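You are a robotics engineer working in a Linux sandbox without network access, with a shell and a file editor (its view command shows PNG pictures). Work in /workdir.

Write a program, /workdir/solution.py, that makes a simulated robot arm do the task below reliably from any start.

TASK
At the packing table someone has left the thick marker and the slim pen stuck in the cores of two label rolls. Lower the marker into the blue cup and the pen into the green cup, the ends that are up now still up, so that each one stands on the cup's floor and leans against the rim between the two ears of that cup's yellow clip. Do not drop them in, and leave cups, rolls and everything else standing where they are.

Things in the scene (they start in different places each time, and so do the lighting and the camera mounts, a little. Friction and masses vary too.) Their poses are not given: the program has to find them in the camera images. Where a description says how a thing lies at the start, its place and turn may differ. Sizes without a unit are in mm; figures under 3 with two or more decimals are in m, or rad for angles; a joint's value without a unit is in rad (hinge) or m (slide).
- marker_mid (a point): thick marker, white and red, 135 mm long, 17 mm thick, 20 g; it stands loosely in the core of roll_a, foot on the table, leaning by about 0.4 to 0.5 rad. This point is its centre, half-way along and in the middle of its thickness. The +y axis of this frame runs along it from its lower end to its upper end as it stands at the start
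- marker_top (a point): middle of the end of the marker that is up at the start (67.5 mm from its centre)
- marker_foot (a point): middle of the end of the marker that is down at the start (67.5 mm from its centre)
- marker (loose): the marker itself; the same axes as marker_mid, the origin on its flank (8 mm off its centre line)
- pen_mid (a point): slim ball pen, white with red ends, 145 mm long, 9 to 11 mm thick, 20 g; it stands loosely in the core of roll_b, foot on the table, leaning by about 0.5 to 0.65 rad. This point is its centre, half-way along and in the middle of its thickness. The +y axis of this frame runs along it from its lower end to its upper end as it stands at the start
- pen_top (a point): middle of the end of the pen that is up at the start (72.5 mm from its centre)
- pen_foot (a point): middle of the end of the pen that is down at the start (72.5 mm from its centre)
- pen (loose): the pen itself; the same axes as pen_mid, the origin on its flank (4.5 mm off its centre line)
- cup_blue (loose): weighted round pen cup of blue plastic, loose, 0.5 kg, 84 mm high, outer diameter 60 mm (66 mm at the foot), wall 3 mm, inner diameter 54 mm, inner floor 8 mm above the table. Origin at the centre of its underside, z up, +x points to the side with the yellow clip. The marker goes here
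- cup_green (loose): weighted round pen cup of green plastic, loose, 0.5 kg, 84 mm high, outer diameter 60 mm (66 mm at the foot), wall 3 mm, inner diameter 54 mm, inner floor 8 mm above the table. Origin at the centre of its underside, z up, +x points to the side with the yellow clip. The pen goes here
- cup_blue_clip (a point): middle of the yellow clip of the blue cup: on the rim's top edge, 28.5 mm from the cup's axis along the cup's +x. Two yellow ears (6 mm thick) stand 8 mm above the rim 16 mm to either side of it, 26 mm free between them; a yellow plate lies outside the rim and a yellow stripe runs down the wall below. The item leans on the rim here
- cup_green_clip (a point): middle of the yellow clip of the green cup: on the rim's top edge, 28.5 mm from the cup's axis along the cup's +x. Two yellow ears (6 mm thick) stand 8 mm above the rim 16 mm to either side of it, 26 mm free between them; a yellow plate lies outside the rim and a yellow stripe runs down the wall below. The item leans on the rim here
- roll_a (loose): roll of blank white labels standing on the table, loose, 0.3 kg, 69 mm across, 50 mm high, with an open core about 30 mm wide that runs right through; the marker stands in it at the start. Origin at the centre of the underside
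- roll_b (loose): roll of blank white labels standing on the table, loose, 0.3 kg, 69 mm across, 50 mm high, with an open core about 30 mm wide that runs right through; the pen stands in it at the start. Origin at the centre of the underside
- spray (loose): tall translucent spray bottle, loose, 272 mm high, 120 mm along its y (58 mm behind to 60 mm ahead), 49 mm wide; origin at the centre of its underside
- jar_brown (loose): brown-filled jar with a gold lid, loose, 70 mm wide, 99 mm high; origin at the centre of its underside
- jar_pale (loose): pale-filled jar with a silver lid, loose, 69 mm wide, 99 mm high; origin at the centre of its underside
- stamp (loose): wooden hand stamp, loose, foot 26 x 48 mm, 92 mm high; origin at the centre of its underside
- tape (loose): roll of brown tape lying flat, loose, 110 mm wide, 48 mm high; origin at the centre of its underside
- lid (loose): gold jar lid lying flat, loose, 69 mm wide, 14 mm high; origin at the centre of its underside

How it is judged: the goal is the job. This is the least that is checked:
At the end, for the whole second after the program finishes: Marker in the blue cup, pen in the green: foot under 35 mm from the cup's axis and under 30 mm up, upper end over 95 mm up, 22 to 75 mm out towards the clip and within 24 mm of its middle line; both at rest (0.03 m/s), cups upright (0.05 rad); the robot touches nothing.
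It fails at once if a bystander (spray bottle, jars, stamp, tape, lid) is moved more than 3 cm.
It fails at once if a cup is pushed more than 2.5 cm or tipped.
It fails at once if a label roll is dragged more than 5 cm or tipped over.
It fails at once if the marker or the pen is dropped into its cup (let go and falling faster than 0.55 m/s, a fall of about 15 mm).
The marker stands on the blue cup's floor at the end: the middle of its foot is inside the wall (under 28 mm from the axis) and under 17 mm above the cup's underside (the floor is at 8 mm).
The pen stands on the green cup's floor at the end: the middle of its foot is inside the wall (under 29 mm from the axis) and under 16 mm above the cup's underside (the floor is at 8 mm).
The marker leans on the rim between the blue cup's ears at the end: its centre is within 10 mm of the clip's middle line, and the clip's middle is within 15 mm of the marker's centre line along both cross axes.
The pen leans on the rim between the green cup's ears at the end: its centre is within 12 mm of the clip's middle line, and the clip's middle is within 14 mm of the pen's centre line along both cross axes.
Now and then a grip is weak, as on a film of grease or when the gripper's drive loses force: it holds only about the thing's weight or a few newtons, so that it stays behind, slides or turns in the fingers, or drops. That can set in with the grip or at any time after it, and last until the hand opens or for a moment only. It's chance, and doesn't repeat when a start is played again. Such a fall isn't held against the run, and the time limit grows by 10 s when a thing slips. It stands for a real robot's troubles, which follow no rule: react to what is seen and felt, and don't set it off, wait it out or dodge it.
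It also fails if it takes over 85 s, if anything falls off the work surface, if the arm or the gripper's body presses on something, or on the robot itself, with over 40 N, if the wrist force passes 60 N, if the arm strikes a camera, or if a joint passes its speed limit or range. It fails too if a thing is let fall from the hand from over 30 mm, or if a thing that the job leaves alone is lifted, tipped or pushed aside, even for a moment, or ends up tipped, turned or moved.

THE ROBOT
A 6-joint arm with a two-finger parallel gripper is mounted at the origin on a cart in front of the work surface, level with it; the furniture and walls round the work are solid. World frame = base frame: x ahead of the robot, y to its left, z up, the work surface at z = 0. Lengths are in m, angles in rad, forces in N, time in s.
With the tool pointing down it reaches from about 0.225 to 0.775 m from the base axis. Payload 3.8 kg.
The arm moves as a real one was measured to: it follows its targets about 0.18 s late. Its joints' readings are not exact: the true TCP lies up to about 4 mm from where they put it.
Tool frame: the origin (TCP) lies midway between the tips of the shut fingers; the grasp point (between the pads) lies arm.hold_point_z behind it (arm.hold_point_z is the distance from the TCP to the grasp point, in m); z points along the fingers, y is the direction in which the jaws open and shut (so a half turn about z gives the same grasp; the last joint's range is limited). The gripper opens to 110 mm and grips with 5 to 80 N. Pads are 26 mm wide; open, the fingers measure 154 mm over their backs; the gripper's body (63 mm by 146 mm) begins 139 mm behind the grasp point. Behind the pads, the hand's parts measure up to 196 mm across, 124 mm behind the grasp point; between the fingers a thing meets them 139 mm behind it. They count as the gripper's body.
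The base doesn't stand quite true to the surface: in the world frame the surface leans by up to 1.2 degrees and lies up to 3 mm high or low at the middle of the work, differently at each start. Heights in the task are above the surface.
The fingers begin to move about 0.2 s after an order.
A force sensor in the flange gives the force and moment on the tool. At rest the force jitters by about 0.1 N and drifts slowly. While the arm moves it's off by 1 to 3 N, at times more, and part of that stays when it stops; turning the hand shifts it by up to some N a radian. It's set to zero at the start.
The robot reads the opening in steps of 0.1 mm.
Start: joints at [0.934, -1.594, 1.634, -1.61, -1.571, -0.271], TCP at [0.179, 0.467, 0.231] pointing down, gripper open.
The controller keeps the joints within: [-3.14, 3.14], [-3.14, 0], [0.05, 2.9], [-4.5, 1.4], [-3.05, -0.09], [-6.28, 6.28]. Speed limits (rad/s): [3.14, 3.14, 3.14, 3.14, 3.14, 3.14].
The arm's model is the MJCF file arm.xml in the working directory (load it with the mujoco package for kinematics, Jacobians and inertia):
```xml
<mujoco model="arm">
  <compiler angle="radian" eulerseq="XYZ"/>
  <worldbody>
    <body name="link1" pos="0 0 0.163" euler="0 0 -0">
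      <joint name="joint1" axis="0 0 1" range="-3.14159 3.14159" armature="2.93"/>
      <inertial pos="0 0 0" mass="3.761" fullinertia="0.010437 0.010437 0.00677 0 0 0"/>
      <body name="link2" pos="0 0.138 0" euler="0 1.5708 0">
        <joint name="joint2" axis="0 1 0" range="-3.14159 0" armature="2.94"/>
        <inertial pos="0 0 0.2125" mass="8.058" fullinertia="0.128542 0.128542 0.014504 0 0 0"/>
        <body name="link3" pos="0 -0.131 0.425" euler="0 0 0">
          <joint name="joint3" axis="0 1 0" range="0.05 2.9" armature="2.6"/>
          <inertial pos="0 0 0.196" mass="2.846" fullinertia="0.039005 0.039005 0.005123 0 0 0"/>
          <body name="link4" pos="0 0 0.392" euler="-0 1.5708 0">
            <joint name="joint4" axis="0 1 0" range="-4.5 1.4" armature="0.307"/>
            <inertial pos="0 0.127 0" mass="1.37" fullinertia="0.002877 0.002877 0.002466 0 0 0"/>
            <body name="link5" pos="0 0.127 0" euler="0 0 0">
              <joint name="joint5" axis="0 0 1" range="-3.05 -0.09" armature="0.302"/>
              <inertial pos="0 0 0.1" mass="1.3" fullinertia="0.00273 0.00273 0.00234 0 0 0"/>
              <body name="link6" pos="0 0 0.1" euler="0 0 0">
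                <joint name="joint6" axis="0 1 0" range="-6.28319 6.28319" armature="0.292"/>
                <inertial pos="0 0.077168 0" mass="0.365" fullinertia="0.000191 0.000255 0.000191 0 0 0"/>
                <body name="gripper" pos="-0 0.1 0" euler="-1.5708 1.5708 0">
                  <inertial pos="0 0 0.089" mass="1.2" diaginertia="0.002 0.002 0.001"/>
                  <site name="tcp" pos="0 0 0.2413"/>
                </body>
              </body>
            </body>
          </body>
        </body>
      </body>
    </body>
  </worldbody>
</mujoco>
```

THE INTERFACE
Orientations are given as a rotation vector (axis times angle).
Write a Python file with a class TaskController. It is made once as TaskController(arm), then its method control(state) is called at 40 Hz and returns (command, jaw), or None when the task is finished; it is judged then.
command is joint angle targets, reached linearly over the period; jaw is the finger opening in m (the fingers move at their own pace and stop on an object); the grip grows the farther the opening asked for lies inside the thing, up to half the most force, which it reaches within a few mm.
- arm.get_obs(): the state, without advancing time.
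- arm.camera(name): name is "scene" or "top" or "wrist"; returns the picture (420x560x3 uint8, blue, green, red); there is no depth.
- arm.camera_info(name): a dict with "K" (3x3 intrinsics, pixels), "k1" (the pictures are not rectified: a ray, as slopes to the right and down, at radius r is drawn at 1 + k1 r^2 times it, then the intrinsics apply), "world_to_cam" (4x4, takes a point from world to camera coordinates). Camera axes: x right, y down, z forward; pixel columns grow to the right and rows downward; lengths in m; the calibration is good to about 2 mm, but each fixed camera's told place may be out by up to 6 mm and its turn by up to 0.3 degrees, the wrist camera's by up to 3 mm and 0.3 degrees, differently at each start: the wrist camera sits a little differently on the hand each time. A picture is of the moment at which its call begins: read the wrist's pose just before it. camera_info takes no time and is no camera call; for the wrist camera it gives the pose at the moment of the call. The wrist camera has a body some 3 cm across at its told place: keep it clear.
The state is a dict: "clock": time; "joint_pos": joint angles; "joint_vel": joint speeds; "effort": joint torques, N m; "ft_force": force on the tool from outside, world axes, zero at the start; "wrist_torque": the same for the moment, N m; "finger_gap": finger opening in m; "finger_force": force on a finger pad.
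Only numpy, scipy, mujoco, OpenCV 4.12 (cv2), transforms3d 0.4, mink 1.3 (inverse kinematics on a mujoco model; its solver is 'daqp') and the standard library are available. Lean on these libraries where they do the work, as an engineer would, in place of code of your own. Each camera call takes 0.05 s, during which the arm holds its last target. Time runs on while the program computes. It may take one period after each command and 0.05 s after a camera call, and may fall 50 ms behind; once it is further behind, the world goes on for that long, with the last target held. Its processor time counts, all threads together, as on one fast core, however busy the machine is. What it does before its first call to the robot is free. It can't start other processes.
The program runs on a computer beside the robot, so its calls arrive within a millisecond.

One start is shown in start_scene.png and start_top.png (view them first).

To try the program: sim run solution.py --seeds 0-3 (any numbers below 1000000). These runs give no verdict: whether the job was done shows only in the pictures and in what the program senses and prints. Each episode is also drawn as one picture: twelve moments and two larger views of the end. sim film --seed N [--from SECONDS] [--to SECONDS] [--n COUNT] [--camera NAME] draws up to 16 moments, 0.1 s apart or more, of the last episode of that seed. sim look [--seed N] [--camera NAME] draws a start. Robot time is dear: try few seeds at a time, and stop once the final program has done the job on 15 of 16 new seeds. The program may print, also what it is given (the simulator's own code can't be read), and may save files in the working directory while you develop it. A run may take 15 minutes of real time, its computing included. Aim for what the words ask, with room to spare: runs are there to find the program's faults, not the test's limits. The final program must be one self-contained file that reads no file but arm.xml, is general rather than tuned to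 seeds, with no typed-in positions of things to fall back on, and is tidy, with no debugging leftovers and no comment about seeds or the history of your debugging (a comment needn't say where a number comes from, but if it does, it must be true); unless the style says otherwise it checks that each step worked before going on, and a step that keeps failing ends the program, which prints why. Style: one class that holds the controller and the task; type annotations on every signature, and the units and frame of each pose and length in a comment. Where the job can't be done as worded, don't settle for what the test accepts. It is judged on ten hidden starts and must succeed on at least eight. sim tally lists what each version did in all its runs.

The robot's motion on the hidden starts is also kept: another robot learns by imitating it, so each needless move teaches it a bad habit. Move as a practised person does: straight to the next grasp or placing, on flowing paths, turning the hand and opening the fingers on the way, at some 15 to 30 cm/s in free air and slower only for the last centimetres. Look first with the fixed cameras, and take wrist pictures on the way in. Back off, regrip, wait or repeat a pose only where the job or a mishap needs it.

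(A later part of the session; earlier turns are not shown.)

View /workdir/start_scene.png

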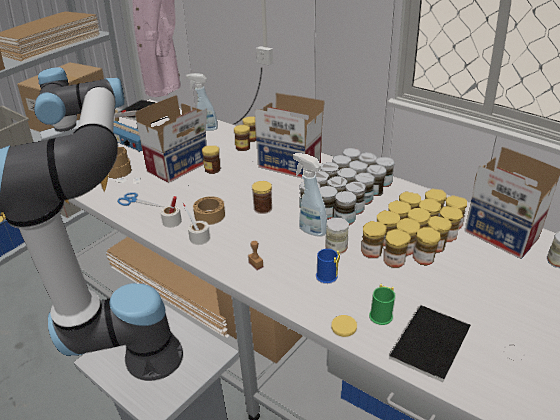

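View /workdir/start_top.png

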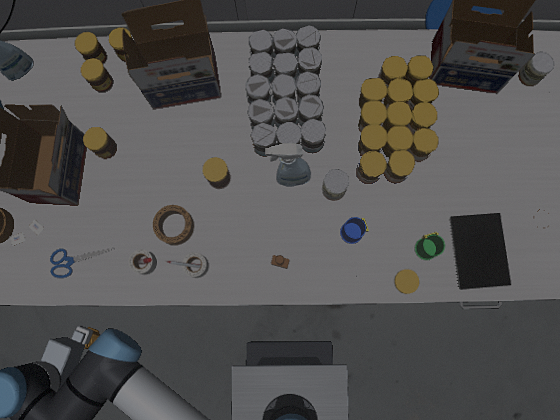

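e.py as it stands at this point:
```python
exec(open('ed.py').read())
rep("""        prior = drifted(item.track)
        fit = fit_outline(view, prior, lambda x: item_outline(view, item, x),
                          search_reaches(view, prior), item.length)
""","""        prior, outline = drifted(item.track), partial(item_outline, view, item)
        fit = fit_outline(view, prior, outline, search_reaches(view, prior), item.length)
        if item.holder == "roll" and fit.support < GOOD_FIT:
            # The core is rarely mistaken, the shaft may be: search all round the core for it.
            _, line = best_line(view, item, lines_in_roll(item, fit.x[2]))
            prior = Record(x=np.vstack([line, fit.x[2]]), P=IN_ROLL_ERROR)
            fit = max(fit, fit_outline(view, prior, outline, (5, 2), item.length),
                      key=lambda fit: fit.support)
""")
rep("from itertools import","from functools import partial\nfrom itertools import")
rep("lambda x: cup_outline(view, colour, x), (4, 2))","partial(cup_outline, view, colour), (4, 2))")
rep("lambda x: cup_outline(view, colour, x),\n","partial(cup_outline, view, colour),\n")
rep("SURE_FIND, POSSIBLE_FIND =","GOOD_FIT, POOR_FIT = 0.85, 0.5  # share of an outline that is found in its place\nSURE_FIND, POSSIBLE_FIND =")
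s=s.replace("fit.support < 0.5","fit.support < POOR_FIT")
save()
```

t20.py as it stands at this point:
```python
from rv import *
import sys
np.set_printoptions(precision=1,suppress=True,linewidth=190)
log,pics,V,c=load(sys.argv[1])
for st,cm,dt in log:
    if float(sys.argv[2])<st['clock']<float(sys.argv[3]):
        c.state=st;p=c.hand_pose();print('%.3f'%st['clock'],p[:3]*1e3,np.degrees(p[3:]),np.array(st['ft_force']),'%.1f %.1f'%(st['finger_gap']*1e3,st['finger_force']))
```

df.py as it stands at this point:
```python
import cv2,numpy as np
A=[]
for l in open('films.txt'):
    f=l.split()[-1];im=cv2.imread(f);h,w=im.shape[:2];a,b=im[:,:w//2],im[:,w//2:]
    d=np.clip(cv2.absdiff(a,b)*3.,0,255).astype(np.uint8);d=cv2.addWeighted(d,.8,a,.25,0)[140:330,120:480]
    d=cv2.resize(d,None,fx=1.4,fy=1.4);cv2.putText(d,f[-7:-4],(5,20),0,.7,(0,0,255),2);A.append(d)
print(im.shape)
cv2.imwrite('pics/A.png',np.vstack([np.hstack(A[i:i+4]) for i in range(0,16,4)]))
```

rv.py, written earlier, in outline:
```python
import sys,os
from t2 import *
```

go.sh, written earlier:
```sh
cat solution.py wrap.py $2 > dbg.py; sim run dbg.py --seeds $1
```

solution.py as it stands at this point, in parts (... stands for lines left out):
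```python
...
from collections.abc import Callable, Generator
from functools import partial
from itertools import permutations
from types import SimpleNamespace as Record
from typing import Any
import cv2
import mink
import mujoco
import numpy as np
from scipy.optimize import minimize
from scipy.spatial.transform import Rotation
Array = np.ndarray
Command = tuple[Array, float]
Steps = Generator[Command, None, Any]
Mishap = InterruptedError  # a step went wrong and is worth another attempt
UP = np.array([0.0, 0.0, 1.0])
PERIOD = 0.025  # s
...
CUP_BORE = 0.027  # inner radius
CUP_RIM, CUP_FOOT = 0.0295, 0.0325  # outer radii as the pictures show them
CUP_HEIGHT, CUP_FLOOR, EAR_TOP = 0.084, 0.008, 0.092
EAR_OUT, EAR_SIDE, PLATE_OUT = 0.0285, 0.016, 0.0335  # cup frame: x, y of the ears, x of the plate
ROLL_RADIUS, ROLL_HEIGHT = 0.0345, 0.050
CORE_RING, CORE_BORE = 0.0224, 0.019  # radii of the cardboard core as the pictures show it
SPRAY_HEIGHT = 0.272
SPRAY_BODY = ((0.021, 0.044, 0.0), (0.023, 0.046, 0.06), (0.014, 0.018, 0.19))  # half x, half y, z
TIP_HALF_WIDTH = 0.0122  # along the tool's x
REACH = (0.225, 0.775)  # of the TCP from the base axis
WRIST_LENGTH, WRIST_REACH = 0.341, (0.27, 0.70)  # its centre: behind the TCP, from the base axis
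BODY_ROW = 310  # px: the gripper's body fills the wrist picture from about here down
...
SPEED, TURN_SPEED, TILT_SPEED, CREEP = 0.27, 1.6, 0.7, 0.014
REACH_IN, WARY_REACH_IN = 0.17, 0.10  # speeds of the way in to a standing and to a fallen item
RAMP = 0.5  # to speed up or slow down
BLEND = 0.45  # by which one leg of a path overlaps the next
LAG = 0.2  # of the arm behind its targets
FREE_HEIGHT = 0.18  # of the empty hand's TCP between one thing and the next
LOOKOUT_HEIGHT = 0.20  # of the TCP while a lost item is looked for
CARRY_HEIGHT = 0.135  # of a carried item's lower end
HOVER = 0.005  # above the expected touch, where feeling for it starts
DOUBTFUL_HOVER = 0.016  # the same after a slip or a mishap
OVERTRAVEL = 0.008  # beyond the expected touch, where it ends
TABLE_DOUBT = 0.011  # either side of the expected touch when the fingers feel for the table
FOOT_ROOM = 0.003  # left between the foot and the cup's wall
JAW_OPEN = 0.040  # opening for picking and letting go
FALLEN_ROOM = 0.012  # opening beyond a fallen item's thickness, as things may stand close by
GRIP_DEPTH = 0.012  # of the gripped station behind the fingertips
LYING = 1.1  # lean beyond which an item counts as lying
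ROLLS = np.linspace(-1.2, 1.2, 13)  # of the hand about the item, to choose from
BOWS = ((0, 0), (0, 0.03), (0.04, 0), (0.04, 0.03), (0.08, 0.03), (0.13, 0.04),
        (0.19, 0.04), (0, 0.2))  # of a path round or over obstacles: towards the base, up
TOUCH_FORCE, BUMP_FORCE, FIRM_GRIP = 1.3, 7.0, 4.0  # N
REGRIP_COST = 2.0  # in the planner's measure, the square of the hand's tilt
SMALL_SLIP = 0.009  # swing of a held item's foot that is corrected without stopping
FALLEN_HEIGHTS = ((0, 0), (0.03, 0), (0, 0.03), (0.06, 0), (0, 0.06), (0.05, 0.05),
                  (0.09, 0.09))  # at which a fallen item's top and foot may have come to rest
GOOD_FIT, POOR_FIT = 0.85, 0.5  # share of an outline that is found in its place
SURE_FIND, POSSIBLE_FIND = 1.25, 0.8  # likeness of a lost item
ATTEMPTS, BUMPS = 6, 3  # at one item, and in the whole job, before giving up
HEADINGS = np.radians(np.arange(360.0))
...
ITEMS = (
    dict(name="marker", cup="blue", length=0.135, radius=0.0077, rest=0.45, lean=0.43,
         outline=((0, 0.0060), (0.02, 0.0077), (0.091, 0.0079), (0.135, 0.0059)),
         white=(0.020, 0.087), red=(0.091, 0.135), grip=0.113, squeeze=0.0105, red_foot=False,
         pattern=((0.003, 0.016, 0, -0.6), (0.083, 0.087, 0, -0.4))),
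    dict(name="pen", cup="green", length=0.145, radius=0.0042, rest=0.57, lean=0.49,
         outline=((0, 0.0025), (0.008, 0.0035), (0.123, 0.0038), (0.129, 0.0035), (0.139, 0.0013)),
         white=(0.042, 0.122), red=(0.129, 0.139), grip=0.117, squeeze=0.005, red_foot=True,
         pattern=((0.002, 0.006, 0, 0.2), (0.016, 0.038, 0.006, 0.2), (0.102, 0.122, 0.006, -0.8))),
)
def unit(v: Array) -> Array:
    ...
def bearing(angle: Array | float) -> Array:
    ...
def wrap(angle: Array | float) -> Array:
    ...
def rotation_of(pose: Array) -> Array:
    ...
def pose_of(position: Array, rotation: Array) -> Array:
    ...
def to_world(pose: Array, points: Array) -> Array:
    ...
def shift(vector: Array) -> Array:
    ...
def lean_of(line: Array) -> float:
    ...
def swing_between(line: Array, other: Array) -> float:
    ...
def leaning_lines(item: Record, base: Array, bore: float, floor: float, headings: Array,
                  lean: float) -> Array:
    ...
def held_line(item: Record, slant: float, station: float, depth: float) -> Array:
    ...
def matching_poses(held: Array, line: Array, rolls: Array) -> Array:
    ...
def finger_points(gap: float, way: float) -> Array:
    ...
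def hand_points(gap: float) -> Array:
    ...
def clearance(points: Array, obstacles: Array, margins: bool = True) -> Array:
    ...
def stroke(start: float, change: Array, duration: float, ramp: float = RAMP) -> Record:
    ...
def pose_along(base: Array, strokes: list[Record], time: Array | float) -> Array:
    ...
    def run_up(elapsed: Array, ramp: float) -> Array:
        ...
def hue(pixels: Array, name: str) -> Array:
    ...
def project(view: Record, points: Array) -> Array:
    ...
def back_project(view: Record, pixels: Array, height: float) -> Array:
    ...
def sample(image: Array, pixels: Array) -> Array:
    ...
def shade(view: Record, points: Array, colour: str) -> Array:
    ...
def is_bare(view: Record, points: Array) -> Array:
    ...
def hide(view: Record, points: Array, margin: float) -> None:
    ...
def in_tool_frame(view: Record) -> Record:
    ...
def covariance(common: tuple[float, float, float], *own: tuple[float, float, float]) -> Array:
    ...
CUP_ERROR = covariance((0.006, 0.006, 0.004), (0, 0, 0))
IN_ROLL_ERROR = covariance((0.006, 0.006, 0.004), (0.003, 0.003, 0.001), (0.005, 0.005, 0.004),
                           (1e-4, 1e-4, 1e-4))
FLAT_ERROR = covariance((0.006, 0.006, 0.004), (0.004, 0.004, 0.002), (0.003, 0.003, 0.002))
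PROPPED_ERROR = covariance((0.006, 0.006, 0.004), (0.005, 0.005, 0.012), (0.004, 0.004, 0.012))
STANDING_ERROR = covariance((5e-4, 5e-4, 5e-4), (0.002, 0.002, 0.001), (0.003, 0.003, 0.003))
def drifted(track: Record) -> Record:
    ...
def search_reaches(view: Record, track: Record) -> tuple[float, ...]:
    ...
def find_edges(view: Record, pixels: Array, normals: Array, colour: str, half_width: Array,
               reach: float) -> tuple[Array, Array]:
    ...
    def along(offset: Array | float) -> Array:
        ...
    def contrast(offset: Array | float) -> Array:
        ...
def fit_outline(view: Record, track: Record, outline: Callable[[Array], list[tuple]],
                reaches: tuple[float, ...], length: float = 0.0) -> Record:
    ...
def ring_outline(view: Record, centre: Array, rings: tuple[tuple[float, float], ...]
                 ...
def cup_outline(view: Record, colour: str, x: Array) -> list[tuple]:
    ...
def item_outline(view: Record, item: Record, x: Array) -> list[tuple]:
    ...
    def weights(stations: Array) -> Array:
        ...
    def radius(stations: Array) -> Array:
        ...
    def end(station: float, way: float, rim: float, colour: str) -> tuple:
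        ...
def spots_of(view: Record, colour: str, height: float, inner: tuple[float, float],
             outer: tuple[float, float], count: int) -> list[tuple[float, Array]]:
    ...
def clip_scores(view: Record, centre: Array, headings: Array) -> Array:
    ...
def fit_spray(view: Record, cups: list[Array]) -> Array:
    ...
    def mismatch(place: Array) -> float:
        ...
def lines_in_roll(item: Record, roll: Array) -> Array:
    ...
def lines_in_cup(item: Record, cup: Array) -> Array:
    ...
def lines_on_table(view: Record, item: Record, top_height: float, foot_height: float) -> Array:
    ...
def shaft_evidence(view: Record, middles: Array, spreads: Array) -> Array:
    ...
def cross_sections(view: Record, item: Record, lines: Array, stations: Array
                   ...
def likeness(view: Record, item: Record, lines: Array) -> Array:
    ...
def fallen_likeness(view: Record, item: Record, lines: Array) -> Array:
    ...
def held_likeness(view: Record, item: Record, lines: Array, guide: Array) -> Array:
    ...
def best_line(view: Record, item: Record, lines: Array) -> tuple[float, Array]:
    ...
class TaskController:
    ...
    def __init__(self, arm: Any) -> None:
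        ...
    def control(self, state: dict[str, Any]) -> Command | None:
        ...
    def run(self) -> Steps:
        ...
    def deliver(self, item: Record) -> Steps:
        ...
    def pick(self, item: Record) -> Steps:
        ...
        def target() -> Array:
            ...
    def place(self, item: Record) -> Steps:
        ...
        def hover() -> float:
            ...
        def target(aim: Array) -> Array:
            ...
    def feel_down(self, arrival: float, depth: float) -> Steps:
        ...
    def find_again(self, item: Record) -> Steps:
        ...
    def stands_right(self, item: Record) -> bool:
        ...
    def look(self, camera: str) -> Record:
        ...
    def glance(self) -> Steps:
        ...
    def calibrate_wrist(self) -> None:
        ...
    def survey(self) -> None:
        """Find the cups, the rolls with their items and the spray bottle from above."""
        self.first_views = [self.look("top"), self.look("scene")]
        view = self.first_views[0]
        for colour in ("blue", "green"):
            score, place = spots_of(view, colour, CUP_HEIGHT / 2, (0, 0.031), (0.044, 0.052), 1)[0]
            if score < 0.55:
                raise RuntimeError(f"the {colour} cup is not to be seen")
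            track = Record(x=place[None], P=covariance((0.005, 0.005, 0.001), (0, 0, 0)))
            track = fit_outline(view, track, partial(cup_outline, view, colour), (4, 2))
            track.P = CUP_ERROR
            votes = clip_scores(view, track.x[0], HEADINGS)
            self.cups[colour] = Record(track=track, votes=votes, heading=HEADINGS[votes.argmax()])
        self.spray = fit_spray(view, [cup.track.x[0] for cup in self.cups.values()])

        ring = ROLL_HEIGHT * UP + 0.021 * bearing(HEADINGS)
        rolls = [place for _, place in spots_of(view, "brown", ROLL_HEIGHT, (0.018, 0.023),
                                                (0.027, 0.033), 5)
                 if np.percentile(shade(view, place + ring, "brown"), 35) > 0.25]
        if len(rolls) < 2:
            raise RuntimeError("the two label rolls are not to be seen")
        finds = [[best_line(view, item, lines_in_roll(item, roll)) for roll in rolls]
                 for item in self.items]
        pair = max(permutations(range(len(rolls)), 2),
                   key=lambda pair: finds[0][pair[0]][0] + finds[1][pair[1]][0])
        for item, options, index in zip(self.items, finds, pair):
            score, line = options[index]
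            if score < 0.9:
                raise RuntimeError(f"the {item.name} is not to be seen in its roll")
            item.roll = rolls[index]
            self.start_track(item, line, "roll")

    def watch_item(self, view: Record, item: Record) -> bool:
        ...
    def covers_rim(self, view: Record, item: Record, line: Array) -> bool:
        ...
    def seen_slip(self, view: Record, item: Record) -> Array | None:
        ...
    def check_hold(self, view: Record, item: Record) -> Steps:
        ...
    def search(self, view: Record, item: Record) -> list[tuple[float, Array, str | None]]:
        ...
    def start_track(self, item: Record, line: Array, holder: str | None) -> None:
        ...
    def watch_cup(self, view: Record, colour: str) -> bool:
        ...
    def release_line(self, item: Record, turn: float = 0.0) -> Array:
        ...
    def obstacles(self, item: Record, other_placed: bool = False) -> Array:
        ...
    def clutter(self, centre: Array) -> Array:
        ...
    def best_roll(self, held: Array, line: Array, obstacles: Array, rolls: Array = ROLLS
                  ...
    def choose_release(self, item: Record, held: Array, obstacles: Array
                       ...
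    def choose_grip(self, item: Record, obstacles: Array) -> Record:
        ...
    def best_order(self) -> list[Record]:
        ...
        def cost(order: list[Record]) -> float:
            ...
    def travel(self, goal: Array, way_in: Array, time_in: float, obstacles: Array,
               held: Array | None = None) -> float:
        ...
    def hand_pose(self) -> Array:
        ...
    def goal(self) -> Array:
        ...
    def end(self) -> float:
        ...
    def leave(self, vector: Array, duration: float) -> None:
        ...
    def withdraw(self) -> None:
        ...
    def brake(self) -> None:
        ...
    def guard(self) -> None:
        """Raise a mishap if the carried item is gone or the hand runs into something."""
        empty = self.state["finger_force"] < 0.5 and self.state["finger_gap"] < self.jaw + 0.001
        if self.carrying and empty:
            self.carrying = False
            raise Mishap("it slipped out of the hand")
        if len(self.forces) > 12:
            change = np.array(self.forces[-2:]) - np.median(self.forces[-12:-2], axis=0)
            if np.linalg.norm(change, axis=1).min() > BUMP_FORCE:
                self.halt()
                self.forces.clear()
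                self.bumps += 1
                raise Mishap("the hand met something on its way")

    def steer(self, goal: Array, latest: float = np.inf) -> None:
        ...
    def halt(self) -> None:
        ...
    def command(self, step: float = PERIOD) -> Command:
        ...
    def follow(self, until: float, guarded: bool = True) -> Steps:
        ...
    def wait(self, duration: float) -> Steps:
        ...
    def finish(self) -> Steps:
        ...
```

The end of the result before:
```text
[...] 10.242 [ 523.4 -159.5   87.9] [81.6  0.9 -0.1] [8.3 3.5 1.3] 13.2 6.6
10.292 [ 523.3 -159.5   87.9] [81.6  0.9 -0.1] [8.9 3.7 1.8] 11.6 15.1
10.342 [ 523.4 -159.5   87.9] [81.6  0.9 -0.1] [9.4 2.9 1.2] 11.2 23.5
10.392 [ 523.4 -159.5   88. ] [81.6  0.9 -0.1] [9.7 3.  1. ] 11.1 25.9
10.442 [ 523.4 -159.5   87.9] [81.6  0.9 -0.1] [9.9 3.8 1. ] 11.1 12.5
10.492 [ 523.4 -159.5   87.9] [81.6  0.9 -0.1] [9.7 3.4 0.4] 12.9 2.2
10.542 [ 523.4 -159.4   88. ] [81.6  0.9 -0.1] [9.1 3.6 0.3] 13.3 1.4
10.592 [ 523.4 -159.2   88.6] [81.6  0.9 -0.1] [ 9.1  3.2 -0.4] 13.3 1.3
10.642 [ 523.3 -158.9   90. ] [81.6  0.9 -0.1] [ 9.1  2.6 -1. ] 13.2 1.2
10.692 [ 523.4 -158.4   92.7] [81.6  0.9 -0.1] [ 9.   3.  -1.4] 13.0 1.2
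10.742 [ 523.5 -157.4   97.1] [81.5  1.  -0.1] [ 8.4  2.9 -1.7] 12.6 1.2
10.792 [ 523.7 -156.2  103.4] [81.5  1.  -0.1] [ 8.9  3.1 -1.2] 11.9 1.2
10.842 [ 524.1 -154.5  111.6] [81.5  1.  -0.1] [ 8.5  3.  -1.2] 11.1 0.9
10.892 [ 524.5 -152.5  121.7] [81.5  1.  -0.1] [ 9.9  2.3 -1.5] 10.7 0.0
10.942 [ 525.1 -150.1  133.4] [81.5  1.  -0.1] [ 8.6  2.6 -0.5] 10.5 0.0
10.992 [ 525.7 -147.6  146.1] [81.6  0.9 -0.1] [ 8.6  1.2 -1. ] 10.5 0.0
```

```bash
cd /workdir && cat > e.py <<'EOF'
exec(open('ed.py').read())
rep("        if len(self.forces) > 12:\n","        if len(self.forces) > 1.0 / PERIOD:  # after a bump the hand gets a second to back off\n")
rep("""            track = fit_outline(view, track, partial(cup_outline, view, colour), (4, 2))""","""            track = fit_outline(view, track, partial(cup_outline, view, colour), (4, 2))""")
save()
EOF
python e.py; sed -n 978p solution.py; cat t9.py; for s in 310 305 309; do sh go.sh $s 2>&1 | grep -v "picture\|^1 run"; done
```

```text
        if fit.support < POOR_FIT or (item.holder == item.cup and self.covers_rim(view, item, fit.x)):
from rv import *
import glob
np.set_printoptions(precision=1,suppress=True,linewidth=190)
for f in (sys.argv[1:] or sorted(glob.glob('d/run*'))):
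  log,pics,V,c=load(f);print(f,'max cpu %d'%(1e3*max(l[2] for l in log[1:])) if len(log)>1 else '')
  for (s0,c0,_),(s1,c1,_) in zip(log,log[1:]):
    if c0 and c1 and c0[1]<.012<c1[1] and s1['finger_force']>1:
        p=[p for p in pics if p['obs']['clock']<=s1['clock']][-1];k=p['k'];I=p['items'][k];c.state=s1
        h=I.gripped if hasattr(I,'gripped') else I.held.x;cup=p['cups'][I.cup];ax=np.array([bearing(cup.heading),bearing(cup.heading+np.pi/2),UP])
        print('  %.1f'%s1['clock'],I.name,'grip %.0fN'%s1['finger_force'],'foot at release',((to_world(c.hand_pose(),h)-cup.track.x[0])@ax.T)[0]*1e3,end=' ')
        q=[p for p in pics if p['obs']['clock']>s1['clock']]
        if q and hasattr(q[0]['items'][k].track,'support'):
            x=(q[0]['items'][k].track.x[:2]-cup.track.x[0])@ax.T;print('seen',x.ravel()*1e3,'rim',(x[0]+(x[1]-x[0])*(.084-x[0,2])/(x[1,2]-x[0,2]))[:2]*1e3,round(q[0]['items'][k].track.support,2),end='')
        print()
seed 310: ran (17.85 s, 0.23 s of it while the program computed)
  peaks (forces smoothed over 0.04 s; joint_speed as a share of its limit): {'wrist_N': 12.35, 'joint_speed': 0.56}
  printed:
    d/run_0.285_0.041.pk
    Done: both items stand in their cups and lean in the clips.
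seed 305: ran (17.19 s, 0.19 s of it while the program computed)
  peaks (forces smoothed over 0.04 s; joint_speed as a share of its limit): {'wrist_N': 2.95, 'joint_speed': 0.55}
  printed:
    d/run_0.279_-0.028.pk
    Done: both items stand in their cups and lean in the clips.
seed 309: ran (20.26 s, 0.18 s of it while the program computed)
  peaks (forces smoothed over 0.04 s; joint_speed as a share of its limit): {'wrist_N': 4.2, 'joint_speed': 0.54}
  printed:
    d/run_0.309_-0.019.pk
    10.9 s, marker: it slipped out of the hand
    Done: both items stand in their cups and lean in the clips.
```

```bash
cd /workdir && python t9.py $(ls -t d/run* | head -3); python t20.py d/run_0.309_-0.019.pk 10.1 11 | awk 'NR%3==0';  python t20.py d/run_0.285_0.041.pk 6.4 7.9 | awk 'NR%2==0'; python rv.py d/run_0.285_0.041.pk 0 8.5; for s in 305 309 310; do sim film --seed $s --from 0 --to 99 --n 2 --camera top; done > films.txt; sed -i 's/^cv2.imwrite.*/A+=[0*A[0]]*(-len(A)%4);cv2.imwrite("pics\/D.png",np.vstack([np.hstack(A[i:i+4]) for i in range(0,len(A),4)]))/' df.py; python df.py; sim tally | tail -2
```

View /workdir/pics/A.png

View /workdir/pics/D.png

```text
d/run_0.309_-0.019.pk max cpu 150
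  6.1 pen grip 24N foot at release [-21.7  -0.    9. ] seen [-20.4   1.3   9.5  50.4  -1.1 136.1] rim [21.2 -0.1] 0.95
  17.7 marker grip 17N foot at release [-18.5   0.    7.5] seen [-19.1  -0.3  11.   40.3  -2.9 132.3] rim [16.6 -1.9] 0.98
d/run_0.279_-0.028.pk max cpu 26
  6.6 pen grip 24N foot at release [-21.6  -0.   10.2] seen [-20.3   1.5   9.6  50.7  -0.8 136.1] rim [21.5  0.1] 0.9
  14.6 marker grip 29N foot at release [-18.5   0.    5.4] seen [-18.8   0.1  10.7  39.3  -0.8 132.6] rim [16.2 -0.5] 0.98
d/run_0.285_0.041.pk max cpu 22
  6.9 marker grip 30N foot at release [-18.2   0.4  13.2] seen [-18.4   0.8  11.1  41.1   1.  132.3] rim [17.4  0.9] 0.89
  15.3 pen grip 25N foot at release [-21.6   0.    9.5] seen [-19.7   1.9   9.7  52.4  -1.  135.6] rim [22.8  0.2] 1.0
10.158 [ 523.2 -160.3   86.9] [69.9 -1.8  0.7] [10.1  2.5  0.5] 30.8 0.0
10.233 [ 523.2 -160.3   86.8] [69.9 -1.8  0.7] [9.8 2.5 0.8] 14.9 0.1
10.308 [ 523.2 -160.3   86.8] [69.9 -1.8  0.7] [10.2  2.8  0.9] 11.6 19.0
10.383 [ 523.2 -160.3   86.8] [69.9 -1.8  0.7] [9.8 2.6 0.7] 11.2 28.3
10.458 [ 523.2 -160.3   86.8] [69.9 -1.8  0.7] [9.9 2.9 1.1] 11.0 14.8
10.533 [ 523.2 -160.3   86.9] [69.9 -1.8  0.7] [9.9 2.9 0.3] 13.3 1.4
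10.608 [ 523.2 -160.1   87.5] [69.9 -1.8  0.7] [ 9.3  2.6 -0.5] 13.4 0.9
10.683 [ 523.3 -159.5   90. ] [69.9 -1.8  0.7] [ 9.2  2.1 -1. ] 13.3 0.9
10.758 [ 523.7 -158.1   95.9] [69.9 -1.8  0.7] [ 8.8  1.3 -2.1] 12.9 0.9
10.833 [ 524.6 -156.   105.9] [69.9 -1.8  0.7] [ 9.4  2.1 -1.1] 11.9 0.9
10.908 [ 526.  -152.9  120.3] [69.9 -1.8  0.7] [ 9.7  1.9 -1.5] 10.8 0.0
10.983 [ 527.7 -149.1  138.1] [69.9 -1.8  0.7] [ 9.1  0.9 -1.6] 10.5 0.0
6.475 [620.6 153.4 122.6] [-114.   -0.    0.] [ 0.  -1.1 -1.7] 11.2 30.1
6.525 [621.  154.5 116. ] [-114.   -0.    0.] [ 0.3 -1.4 -0.5] 11.2 30.1
6.575 [621.3 155.5 110.1] [-114.   -0.    0.] [ 0.4 -1.2 -0.5] 11.2 30.1
6.625 [621.5 156.2 105.3] [-113.9   -0.     0. ] [ 0.8 -0.9 -0.3] 11.2 30.1
6.675 [621.7 156.8 101.5] [-113.7   -0.     0. ] [ 0.1 -0.5 -0.4] 11.2 30.1
6.725 [621.8 157.1  98.7] [-113.6   -0.     0. ] [-0.6 -0.   0. ] 11.2 30.1
6.775 [622.  157.3  96.7] [-113.4   -0.     0. ] [-0.2 -1.1  0.7] 11.2 30.1
6.825 [622.  157.4  95.2] [-113.2   -0.     0. ] [-0.1 -0.2 -0. ] 11.2 30.1
6.875 [622.1 157.4  94. ] [-113.2   -0.     0. ] [-1.2 -2.1  3.9] 11.2 30.2
6.925 [622.3 157.2  93.4] [-113.1   -0.    -0. ] [-1.8 -2.3  9.3] 11.2 30.4
6.975 [622.6 157.2  93.1] [-113.1   -0.    -0.1] [-2.7 -4.3 13.9] 11.2 30.7
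7.025 [622.7 157.   93.1] [-113.1   -0.1   -0.1] [-2.5 -2.6 10.6] 11.2 30.6
7.075 [622.6 157.1  93.4] [-113.1   -0.    -0.1] [-1.4 -2.4  7. ] 11.2 30.4
7.125 [622.6 157.1  93.5] [-113.1   -0.    -0.1] [-1.1 -1.9  5.6] 11.2 30.4
7.175 [622.5 157.2  93.5] [-113.1   -0.    -0.1] [-0.7  0.4  0.2] 20.3 0.0
7.225 [622.3 157.2  93.4] [-113.1   -0.    -0. ] [-0.4 -0.3 -0.1] 32.7 0.0
7.275 [622.3 157.2  93.5] [-113.1   -0.    -0. ] [ 0.  -0.6  0.1] 37.5 0.0
7.325 [622.2 157.2  94. ] [-113.1   -0.    -0. ] [-0.3 -0.2 -0.1] 39.2 0.0
7.375 [622.2 157.2  95.2] [-113.1   -0.     0. ] [ 0.   0.1 -1.2] 39.7 0.0
7.425 [622.1 157.2  97.5] [-113.1   -0.     0. ] [-0.7  0.2 -2.3] 39.9 0.0
7.475 [622.1 157.2 101.2] [-113.1   -0.     0. ] [-0.4  0.3 -1.2] 40.0 0.0
7.525 [622.1 157.3 106.4] [-113.1   -0.     0. ] [-0.5 -0.1 -1.6] 40.0 0.0
7.575 [622.2 157.3 113.1] [-113.1   -0.     0. ] [ 0.2 -0.7 -0.5] 40.0 0.0
7.675 [622.4 157.3 130.3] [-113.1   -0.     0. ] [ 0.  -1.  -0.4] 40.0 0.0
7.725 [622.7 157.3 139.2] [-113.1   -0.    -0. ] [ 0.5 -1.2 -1.3] 40.0 0.0
7.775 [622.6 157.3 147.9] [-113.1   -0.    -0. ] [-0.2 -0.3  0.4] 40.0 0.0
7.825 [622.7 157.1 156.2] [-113.2   -0.    -0. ] [ 0.4 -0.8 -0.2] 40.0 0.0
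7.875 [622.6 156.7 163.6] [-113.3   -0.    -0.1] [ 0.3  0.9 -0. ] 40.0 0.0
1.80 marker tcp [442.8 417.5 193.2] [562.1 354.2  -4.9 528.3 399.2 117.8 555.4 364.1  -7.5] 0.89
2.10 marker tcp [510.5 404.  178.8] [562.4 355.2  -6.6 528.8 401.1 115.8 555.8 365.5  -9.3] 0.9
2.38 marker tcp [530.6 396.6 143.5] [561.8 355.3  -7.  527.9 401.6 115.2 555.1 365.9 -10. ] 0.89
2.65 marker tcp [533.4 394.6 100.9] [561.6 354.9  -6.7 527.5 401.7 115.3 554.9 365.9 -10. ] 0.9
5.22 marker tcp [571.8 259.9 225.5] held [-47.1  -0.   90.7   9.2  -0.  -32. ] 0 cup [633.  182.7 -11.1] 0.79 247.0
5.58 marker tcp [593.8 198.4 223.4] held [-47.1  -0.   90.7   9.2  -0.  -32. ] 0 cup [633.4 183.  -11.4] 0.87 247.0
5.88 marker tcp [610.1 154.3 211.2] held [-47.1  -0.   90.7   9.2  -0.  -32. ] 0 cup [633.7 183.  -11.3] 0.95 246.0
6.12 marker tcp [616.8 145.5 182.9] held [-47.1  -0.   90.7   9.2  -0.  -32. ] 0 cup [633.8 183.9 -10.8] 0.95 246.0
6.38 marker tcp [619.8 150.7 139.3] held [-47.1  -0.   90.7   9.2  -0.  -32. ] 0 cup [633.3 183.9 -10.5] 0.95 247.0
7.60 pen tcp [622.3 157.3 116.9] [ 594.2 -214.2    1.3  551.6 -148.5  123.4  585.  -200.     0. ] 0
(450, 1200, 3)
version 15, dbg.py: 3 runs, on seeds 305,309-310; peak wrist force 12 N, highest fall 0 mm, largest shift of a thing to be left alone 1 mm
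The program as it stands hasn't run.
```

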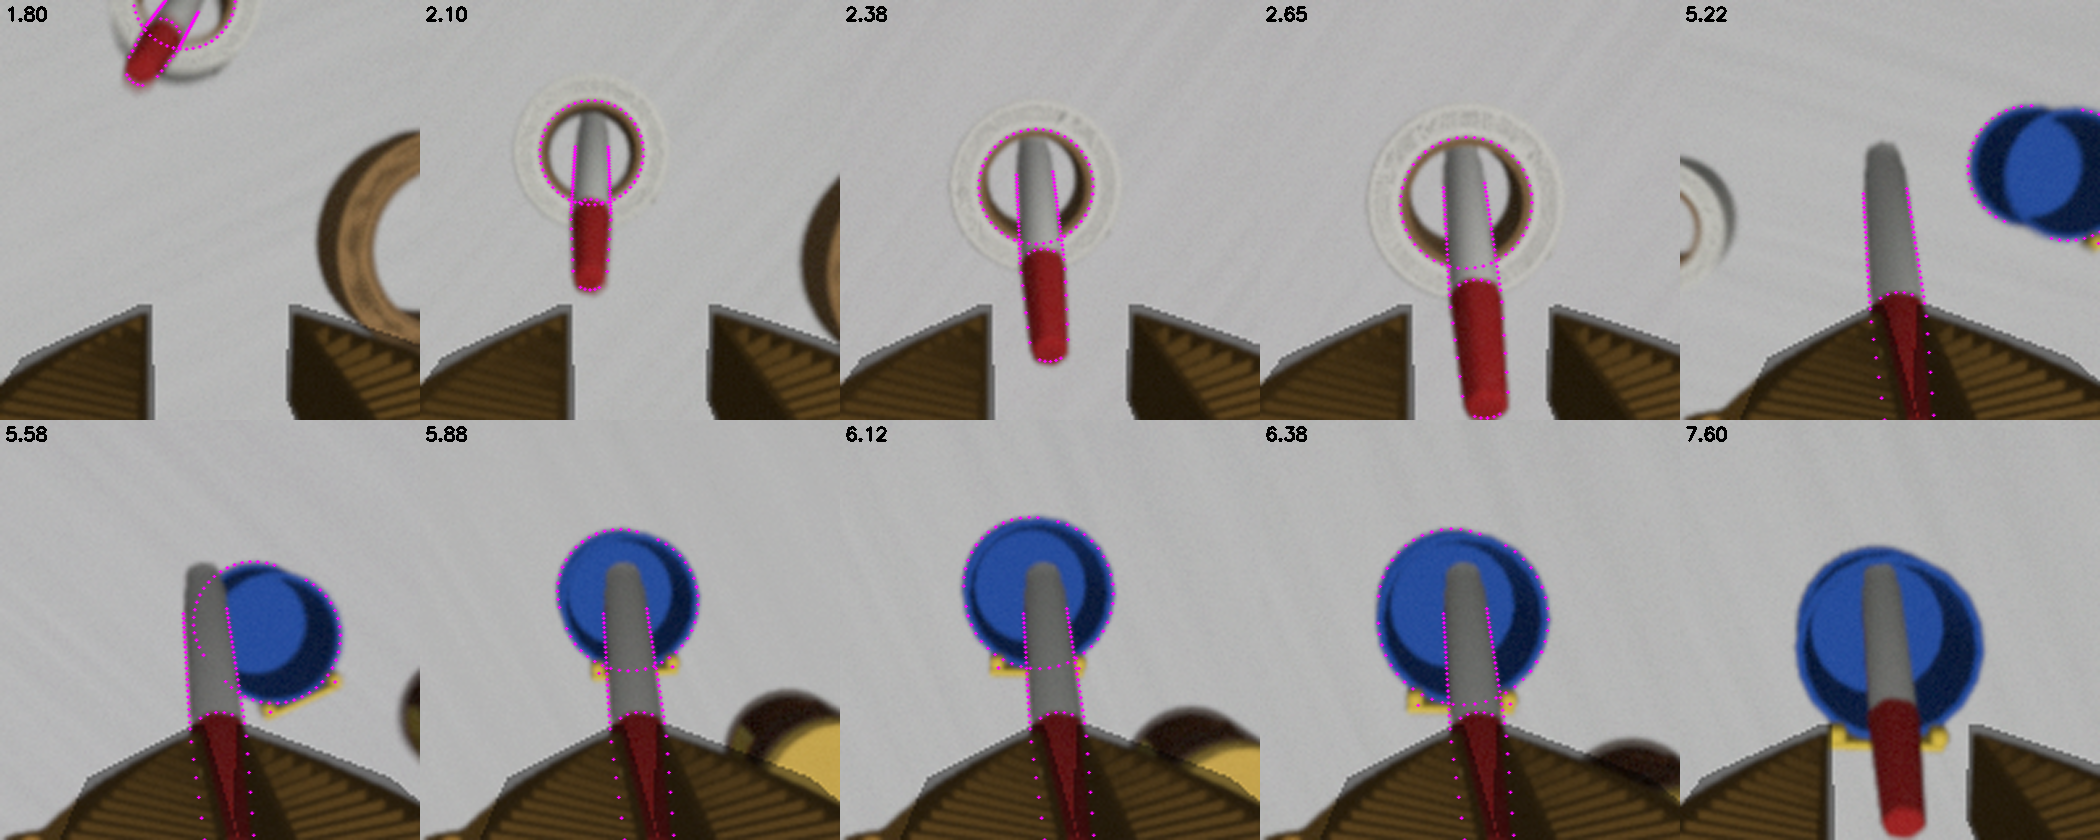

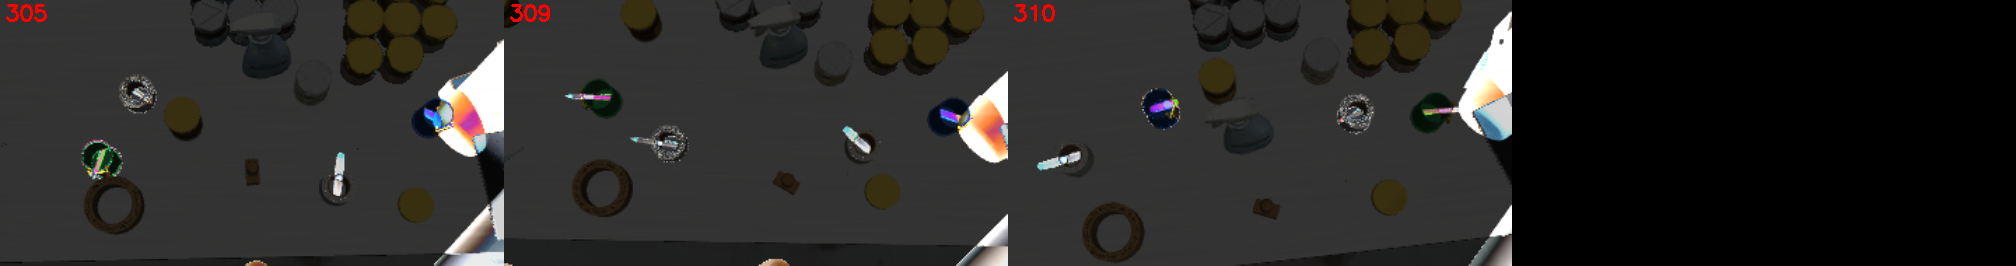

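```bash
cd /workdir && cat > t24.py <<'EOF'
from rv import *
import glob
np.set_printoptions(precision=1,suppress=True,linewidth=190)
def polar(v,c):
    tr=fit_outline(v,Record(x=c[None],P=CUP_ERROR),lambda x:[(np.ones((48,1)),*ring_outline(v,x[0],((CORE_RING,ROLL_HEIGHT),)),'brown')],(9,5,2))
    a=np.radians(np.arange(0,360,.5));P=tr.x[0]+ROLL_HEIGHT*UP+np.linspace(.026,.032,8)[:,None,None]*bearing(a)
    px=project(v,P);im=sample(v.image,px).mean(-1);im-=cv2.blur(im,(41,1));return np.clip(im,-12,12)*sample(v.clear,px)
for f in sorted(glob.glob('d/run*'),key=os.path.getmtime):
  log,pics,V,c=load(f);o=[]
  for k in (0,1):
    idx=[i for i,p in enumerate(pics) if p['name']=='wrist' and p.get('k')==k and p['obs']['finger_force']>1 and i>3]
    if not idx: continue
    i=idx[0];r=pics[i]['items'][k].roll
    if np.hypot(*(V[i].pose[:2]-r[:2]))>.09: continue
    A,B=polar(V[i-2],r),polar(V[i],r);cs=[(A*np.roll(B,s,1)).sum()/np.sqrt((A*A).sum()*(B*B).sum()) for s in range(-40,41)]
    o.append(('mp'[k],(int(np.argmax(cs))-40)/2,round(float(max(cs)),2)))
  print(f,o)
EOF
python t24.py; python t20.py d/run_0.279_-0.028.pk 2.9 4.3 | awk 'NR%2==0';python t20.py d/run_0.279_-0.028.pk 5.7 7.2 | awk 'NR%2==0'
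```

```text
d/run_0.318_-0.017.pk [('m', 12.0, 0.15)]
d/run_0.264_0.011.pk []
d/run_0.309_-0.009.pk []
d/run_0.268_0.013.pk []
d/run_0.264_0.012.pk []
d/run_0.276_-0.032.pk []
d/run_0.292_-0.008.pk []
d/run_0.278_0.011.pk [('m', -1.5, 0.37)]
d/run_0.266_-0.018.pk []
d/run_0.249_-0.011.pk []
d/run_0.285_0.041.pk []
d/run_0.279_-0.028.pk [('p', -8.0, 0.28)]
d/run_0.309_-0.019.pk [('p', -20.0, 0.27)]
2.992 [608.6 176.  134.9] [-137.5    3.8   -4.2] [-0.7  1.3 -0.7] 40.0 0.0
3.042 [608.9 176.  127.4] [-137.9    3.7   -4.1] [-0.4  0.6  0.3] 40.0 0.0
3.092 [609.3 176.3 120.1] [-138.3    3.6   -4. ] [-1.6  0.3 -0.4] 40.0 0.0
3.142 [609.7 176.7 113.1] [-138.6    3.5   -3.9] [-1.2 -0.1 -0.5] 40.0 0.0
3.192 [609.9 177.  106.7] [-138.8    3.4   -3.9] [-1.2 -0.1 -0.5] 40.0 0.0
3.292 [610.2 177.6  96.7] [-139.1    3.3   -3.8] [-0.7  0.4 -0.5] 40.0 0.0
3.342 [610.3 177.7  93.4] [-139.1    3.3   -3.8] [-0.7  0.4  0.9] 40.0 0.0
3.392 [610.5 177.9  91.2] [-139.1    3.3   -3.8] [-0.9  0.   0.2] 40.0 0.0
3.442 [610.5 178.   89.7] [-139.2    3.3   -3.8] [-0.8  0.2 -0.3] 40.0 0.0
3.492 [610.5 178.   88.8] [-139.2    3.3   -3.8] [-1.2  0.1  0.6] 40.0 0.0
3.542 [610.5 178.1  88.3] [-139.2    3.3   -3.8] [-0.9 -0.4  0.5] 40.0 0.0
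3.592 [610.4 178.1  88.1] [-139.2    3.3   -3.8] [-1.1 -0.3  0.8] 40.0 0.0
3.642 [610.4 178.2  88. ] [-139.3    3.2   -3.8] [-0.7 -0.3  0.6] 37.0 0.0
3.692 [610.4 178.2  87.9] [-139.3    3.2   -3.8] [-1.2 -0.1  0.8] 23.0 0.0
3.742 [610.4 178.2  87.8] [-139.3    3.2   -3.8] [-1.6 -0.3  0.7] 11.2 0.0
3.792 [610.4 178.2  87.8] [-139.3    3.2   -3.8] [-1.1 -0.4  0.8] 7.3 3.4
3.842 [610.3 178.3  87.8] [-139.3    3.2   -3.8] [-1.2  0.3  0.6] 5.9 15.6
3.892 [610.4 178.3  87.8] [-139.3    3.2   -3.8] [-0.9 -0.4  0.9] 5.6 21.7
3.942 [610.4 178.3  87.8] [-139.3    3.2   -3.8] [-1.1 -0.5  0.6] 5.6 23.3
3.992 [610.4 178.3  87.8] [-139.3    3.2   -3.8] [-1.5 -0.2  1. ] 5.6 23.6
4.042 [610.3 178.3  87.8] [-139.3    3.2   -3.8] [-1.  -0.2  1. ] 5.6 23.7
4.092 [610.3 178.3  87.9] [-139.3    3.2   -3.8] [-0.9 -0.2  0.3] 5.6 23.7
4.142 [610.1 178.1  88.4] [-139.3    3.2   -3.7] [-0.7 -0.2 -0.8] 5.6 23.6
4.192 [609.7 177.8  89.8] [-139.3    3.2   -3.7] [-0.2 -0.3 -0.8] 5.6 23.6
4.242 [609.1 177.3  92.4] [-139.3    3.2   -3.7] [-0.7  0.3 -1.3] 5.6 23.6
4.292 [608.1 176.5  96.5] [-139.3    3.2   -3.7] [-0.9  0.3 -2.1] 5.6 23.6
5.792 [461.9 272.5 179. ] [-172.5    0.    -0.1] [-1.9 -0.3  0.4] 5.5 23.6
5.842 [463.  273.1 170.5] [-172.9    0.    -0. ] [-3.1 -0.7  1.2] 5.5 23.6
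5.892 [464.6 273.7 161.9] [-173.2    0.    -0. ] [-2.8 -0.3  0.9] 5.5 23.6
5.942 [466.1 274.2 152.9] [-173.4    0.    -0. ] [-2.  -0.5 -0. ] 5.5 23.6
6.042 [469.  274.5 135.6] [-173.2   -0.     0. ] [-2.6 -0.4 -1.1] 5.5 23.6
6.092 [470.1 274.5 128.4] [-173.   -0.    0.] [-2.7 -0.7  0. ] 5.5 23.6
6.142 [471.1 274.4 122.3] [-172.7   -0.     0. ] [-2.6  0.1 -1.2] 5.5 23.6
6.192 [471.9 274.4 117. ] [-172.4   -0.     0. ] [-2.2 -0.4 -0.2] 5.5 23.6
6.242 [472.5 274.3 113. ] [-172.3   -0.     0. ] [-2.9 -0.5 -0.4] 5.5 23.6
6.292 [472.9 274.3 109.9] [-172.2   -0.     0. ] [-3.1 -0.5 -0.1] 5.5 23.6
6.342 [473.3 274.3 107.9] [-172.1   -0.     0. ] [-3.5  0.2  0.4] 5.5 23.6
6.392 [473.4 274.2 106.3] [-172.1   -0.     0. ] [-3.  -0.5  0.4] 5.5 23.6
6.442 [473.5 274.2 105.2] [-172.   -0.    0.] [-3.  -0.4  0.3] 5.5 23.6
6.492 [473.5 274.2 104.3] [-172.   -0.    0.] [-3.2 -0.5  0.6] 5.5 23.6
6.542 [473.6 274.2 103.4] [-172.   -0.    0.] [-3.6 -0.1  0.7] 5.5 23.6
6.592 [473.6 274.2 102.7] [-172.   -0.    0.] [-3.6 -0.2  2.2] 5.5 23.6
6.642 [473.6 274.2 102. ] [-172.   -0.    0.] [-4.   0.   2.1] 5.5 23.6
6.692 [473.6 274.2 101.8] [-172.   -0.    0.] [-2.9  0.3  1.4] 5.6 23.6
6.742 [473.6 274.2 102. ] [-172.   -0.    0.] [-2.7  0.3  0.9] 5.6 23.6
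6.792 [473.6 274.2 102.2] [-172.   -0.    0.] [-2.8  0.   0.2] 5.5 23.6
6.842 [473.6 274.2 102.4] [-172.   -0.    0.] [-2.6  0.4  0.4] 14.7 0.0
6.892 [473.6 274.2 102.5] [-172.   -0.    0.] [-2.3  0.   0.4] 29.7 0.0
6.942 [473.6 274.2 102.7] [-172.   -0.    0.] [-2.1  0.2  0.7] 36.4 0.0
6.992 [473.5 274.2 103.3] [-172.   -0.    0.] [-2.5  0.2 -0.6] 38.8 0.0
7.042 [473.5 274.2 104.5] [-172.   -0.    0.] [-2.5 -0.2 -0.2] 39.6 0.0
7.092 [473.4 274.2 106.9] [-172.    -0.     0.1] [-2.2  0.1 -0.8] 39.9 0.0
7.142 [473.4 274.2 110.7] [-172.    -0.     0.1] [-2.5 -0.3 -0.9] 40.0 0.0
7.192 [473.5 274.2 115.9] [-172.    -0.     0.1] [-2.9 -0.1 -1.7] 40.0 0.0
```

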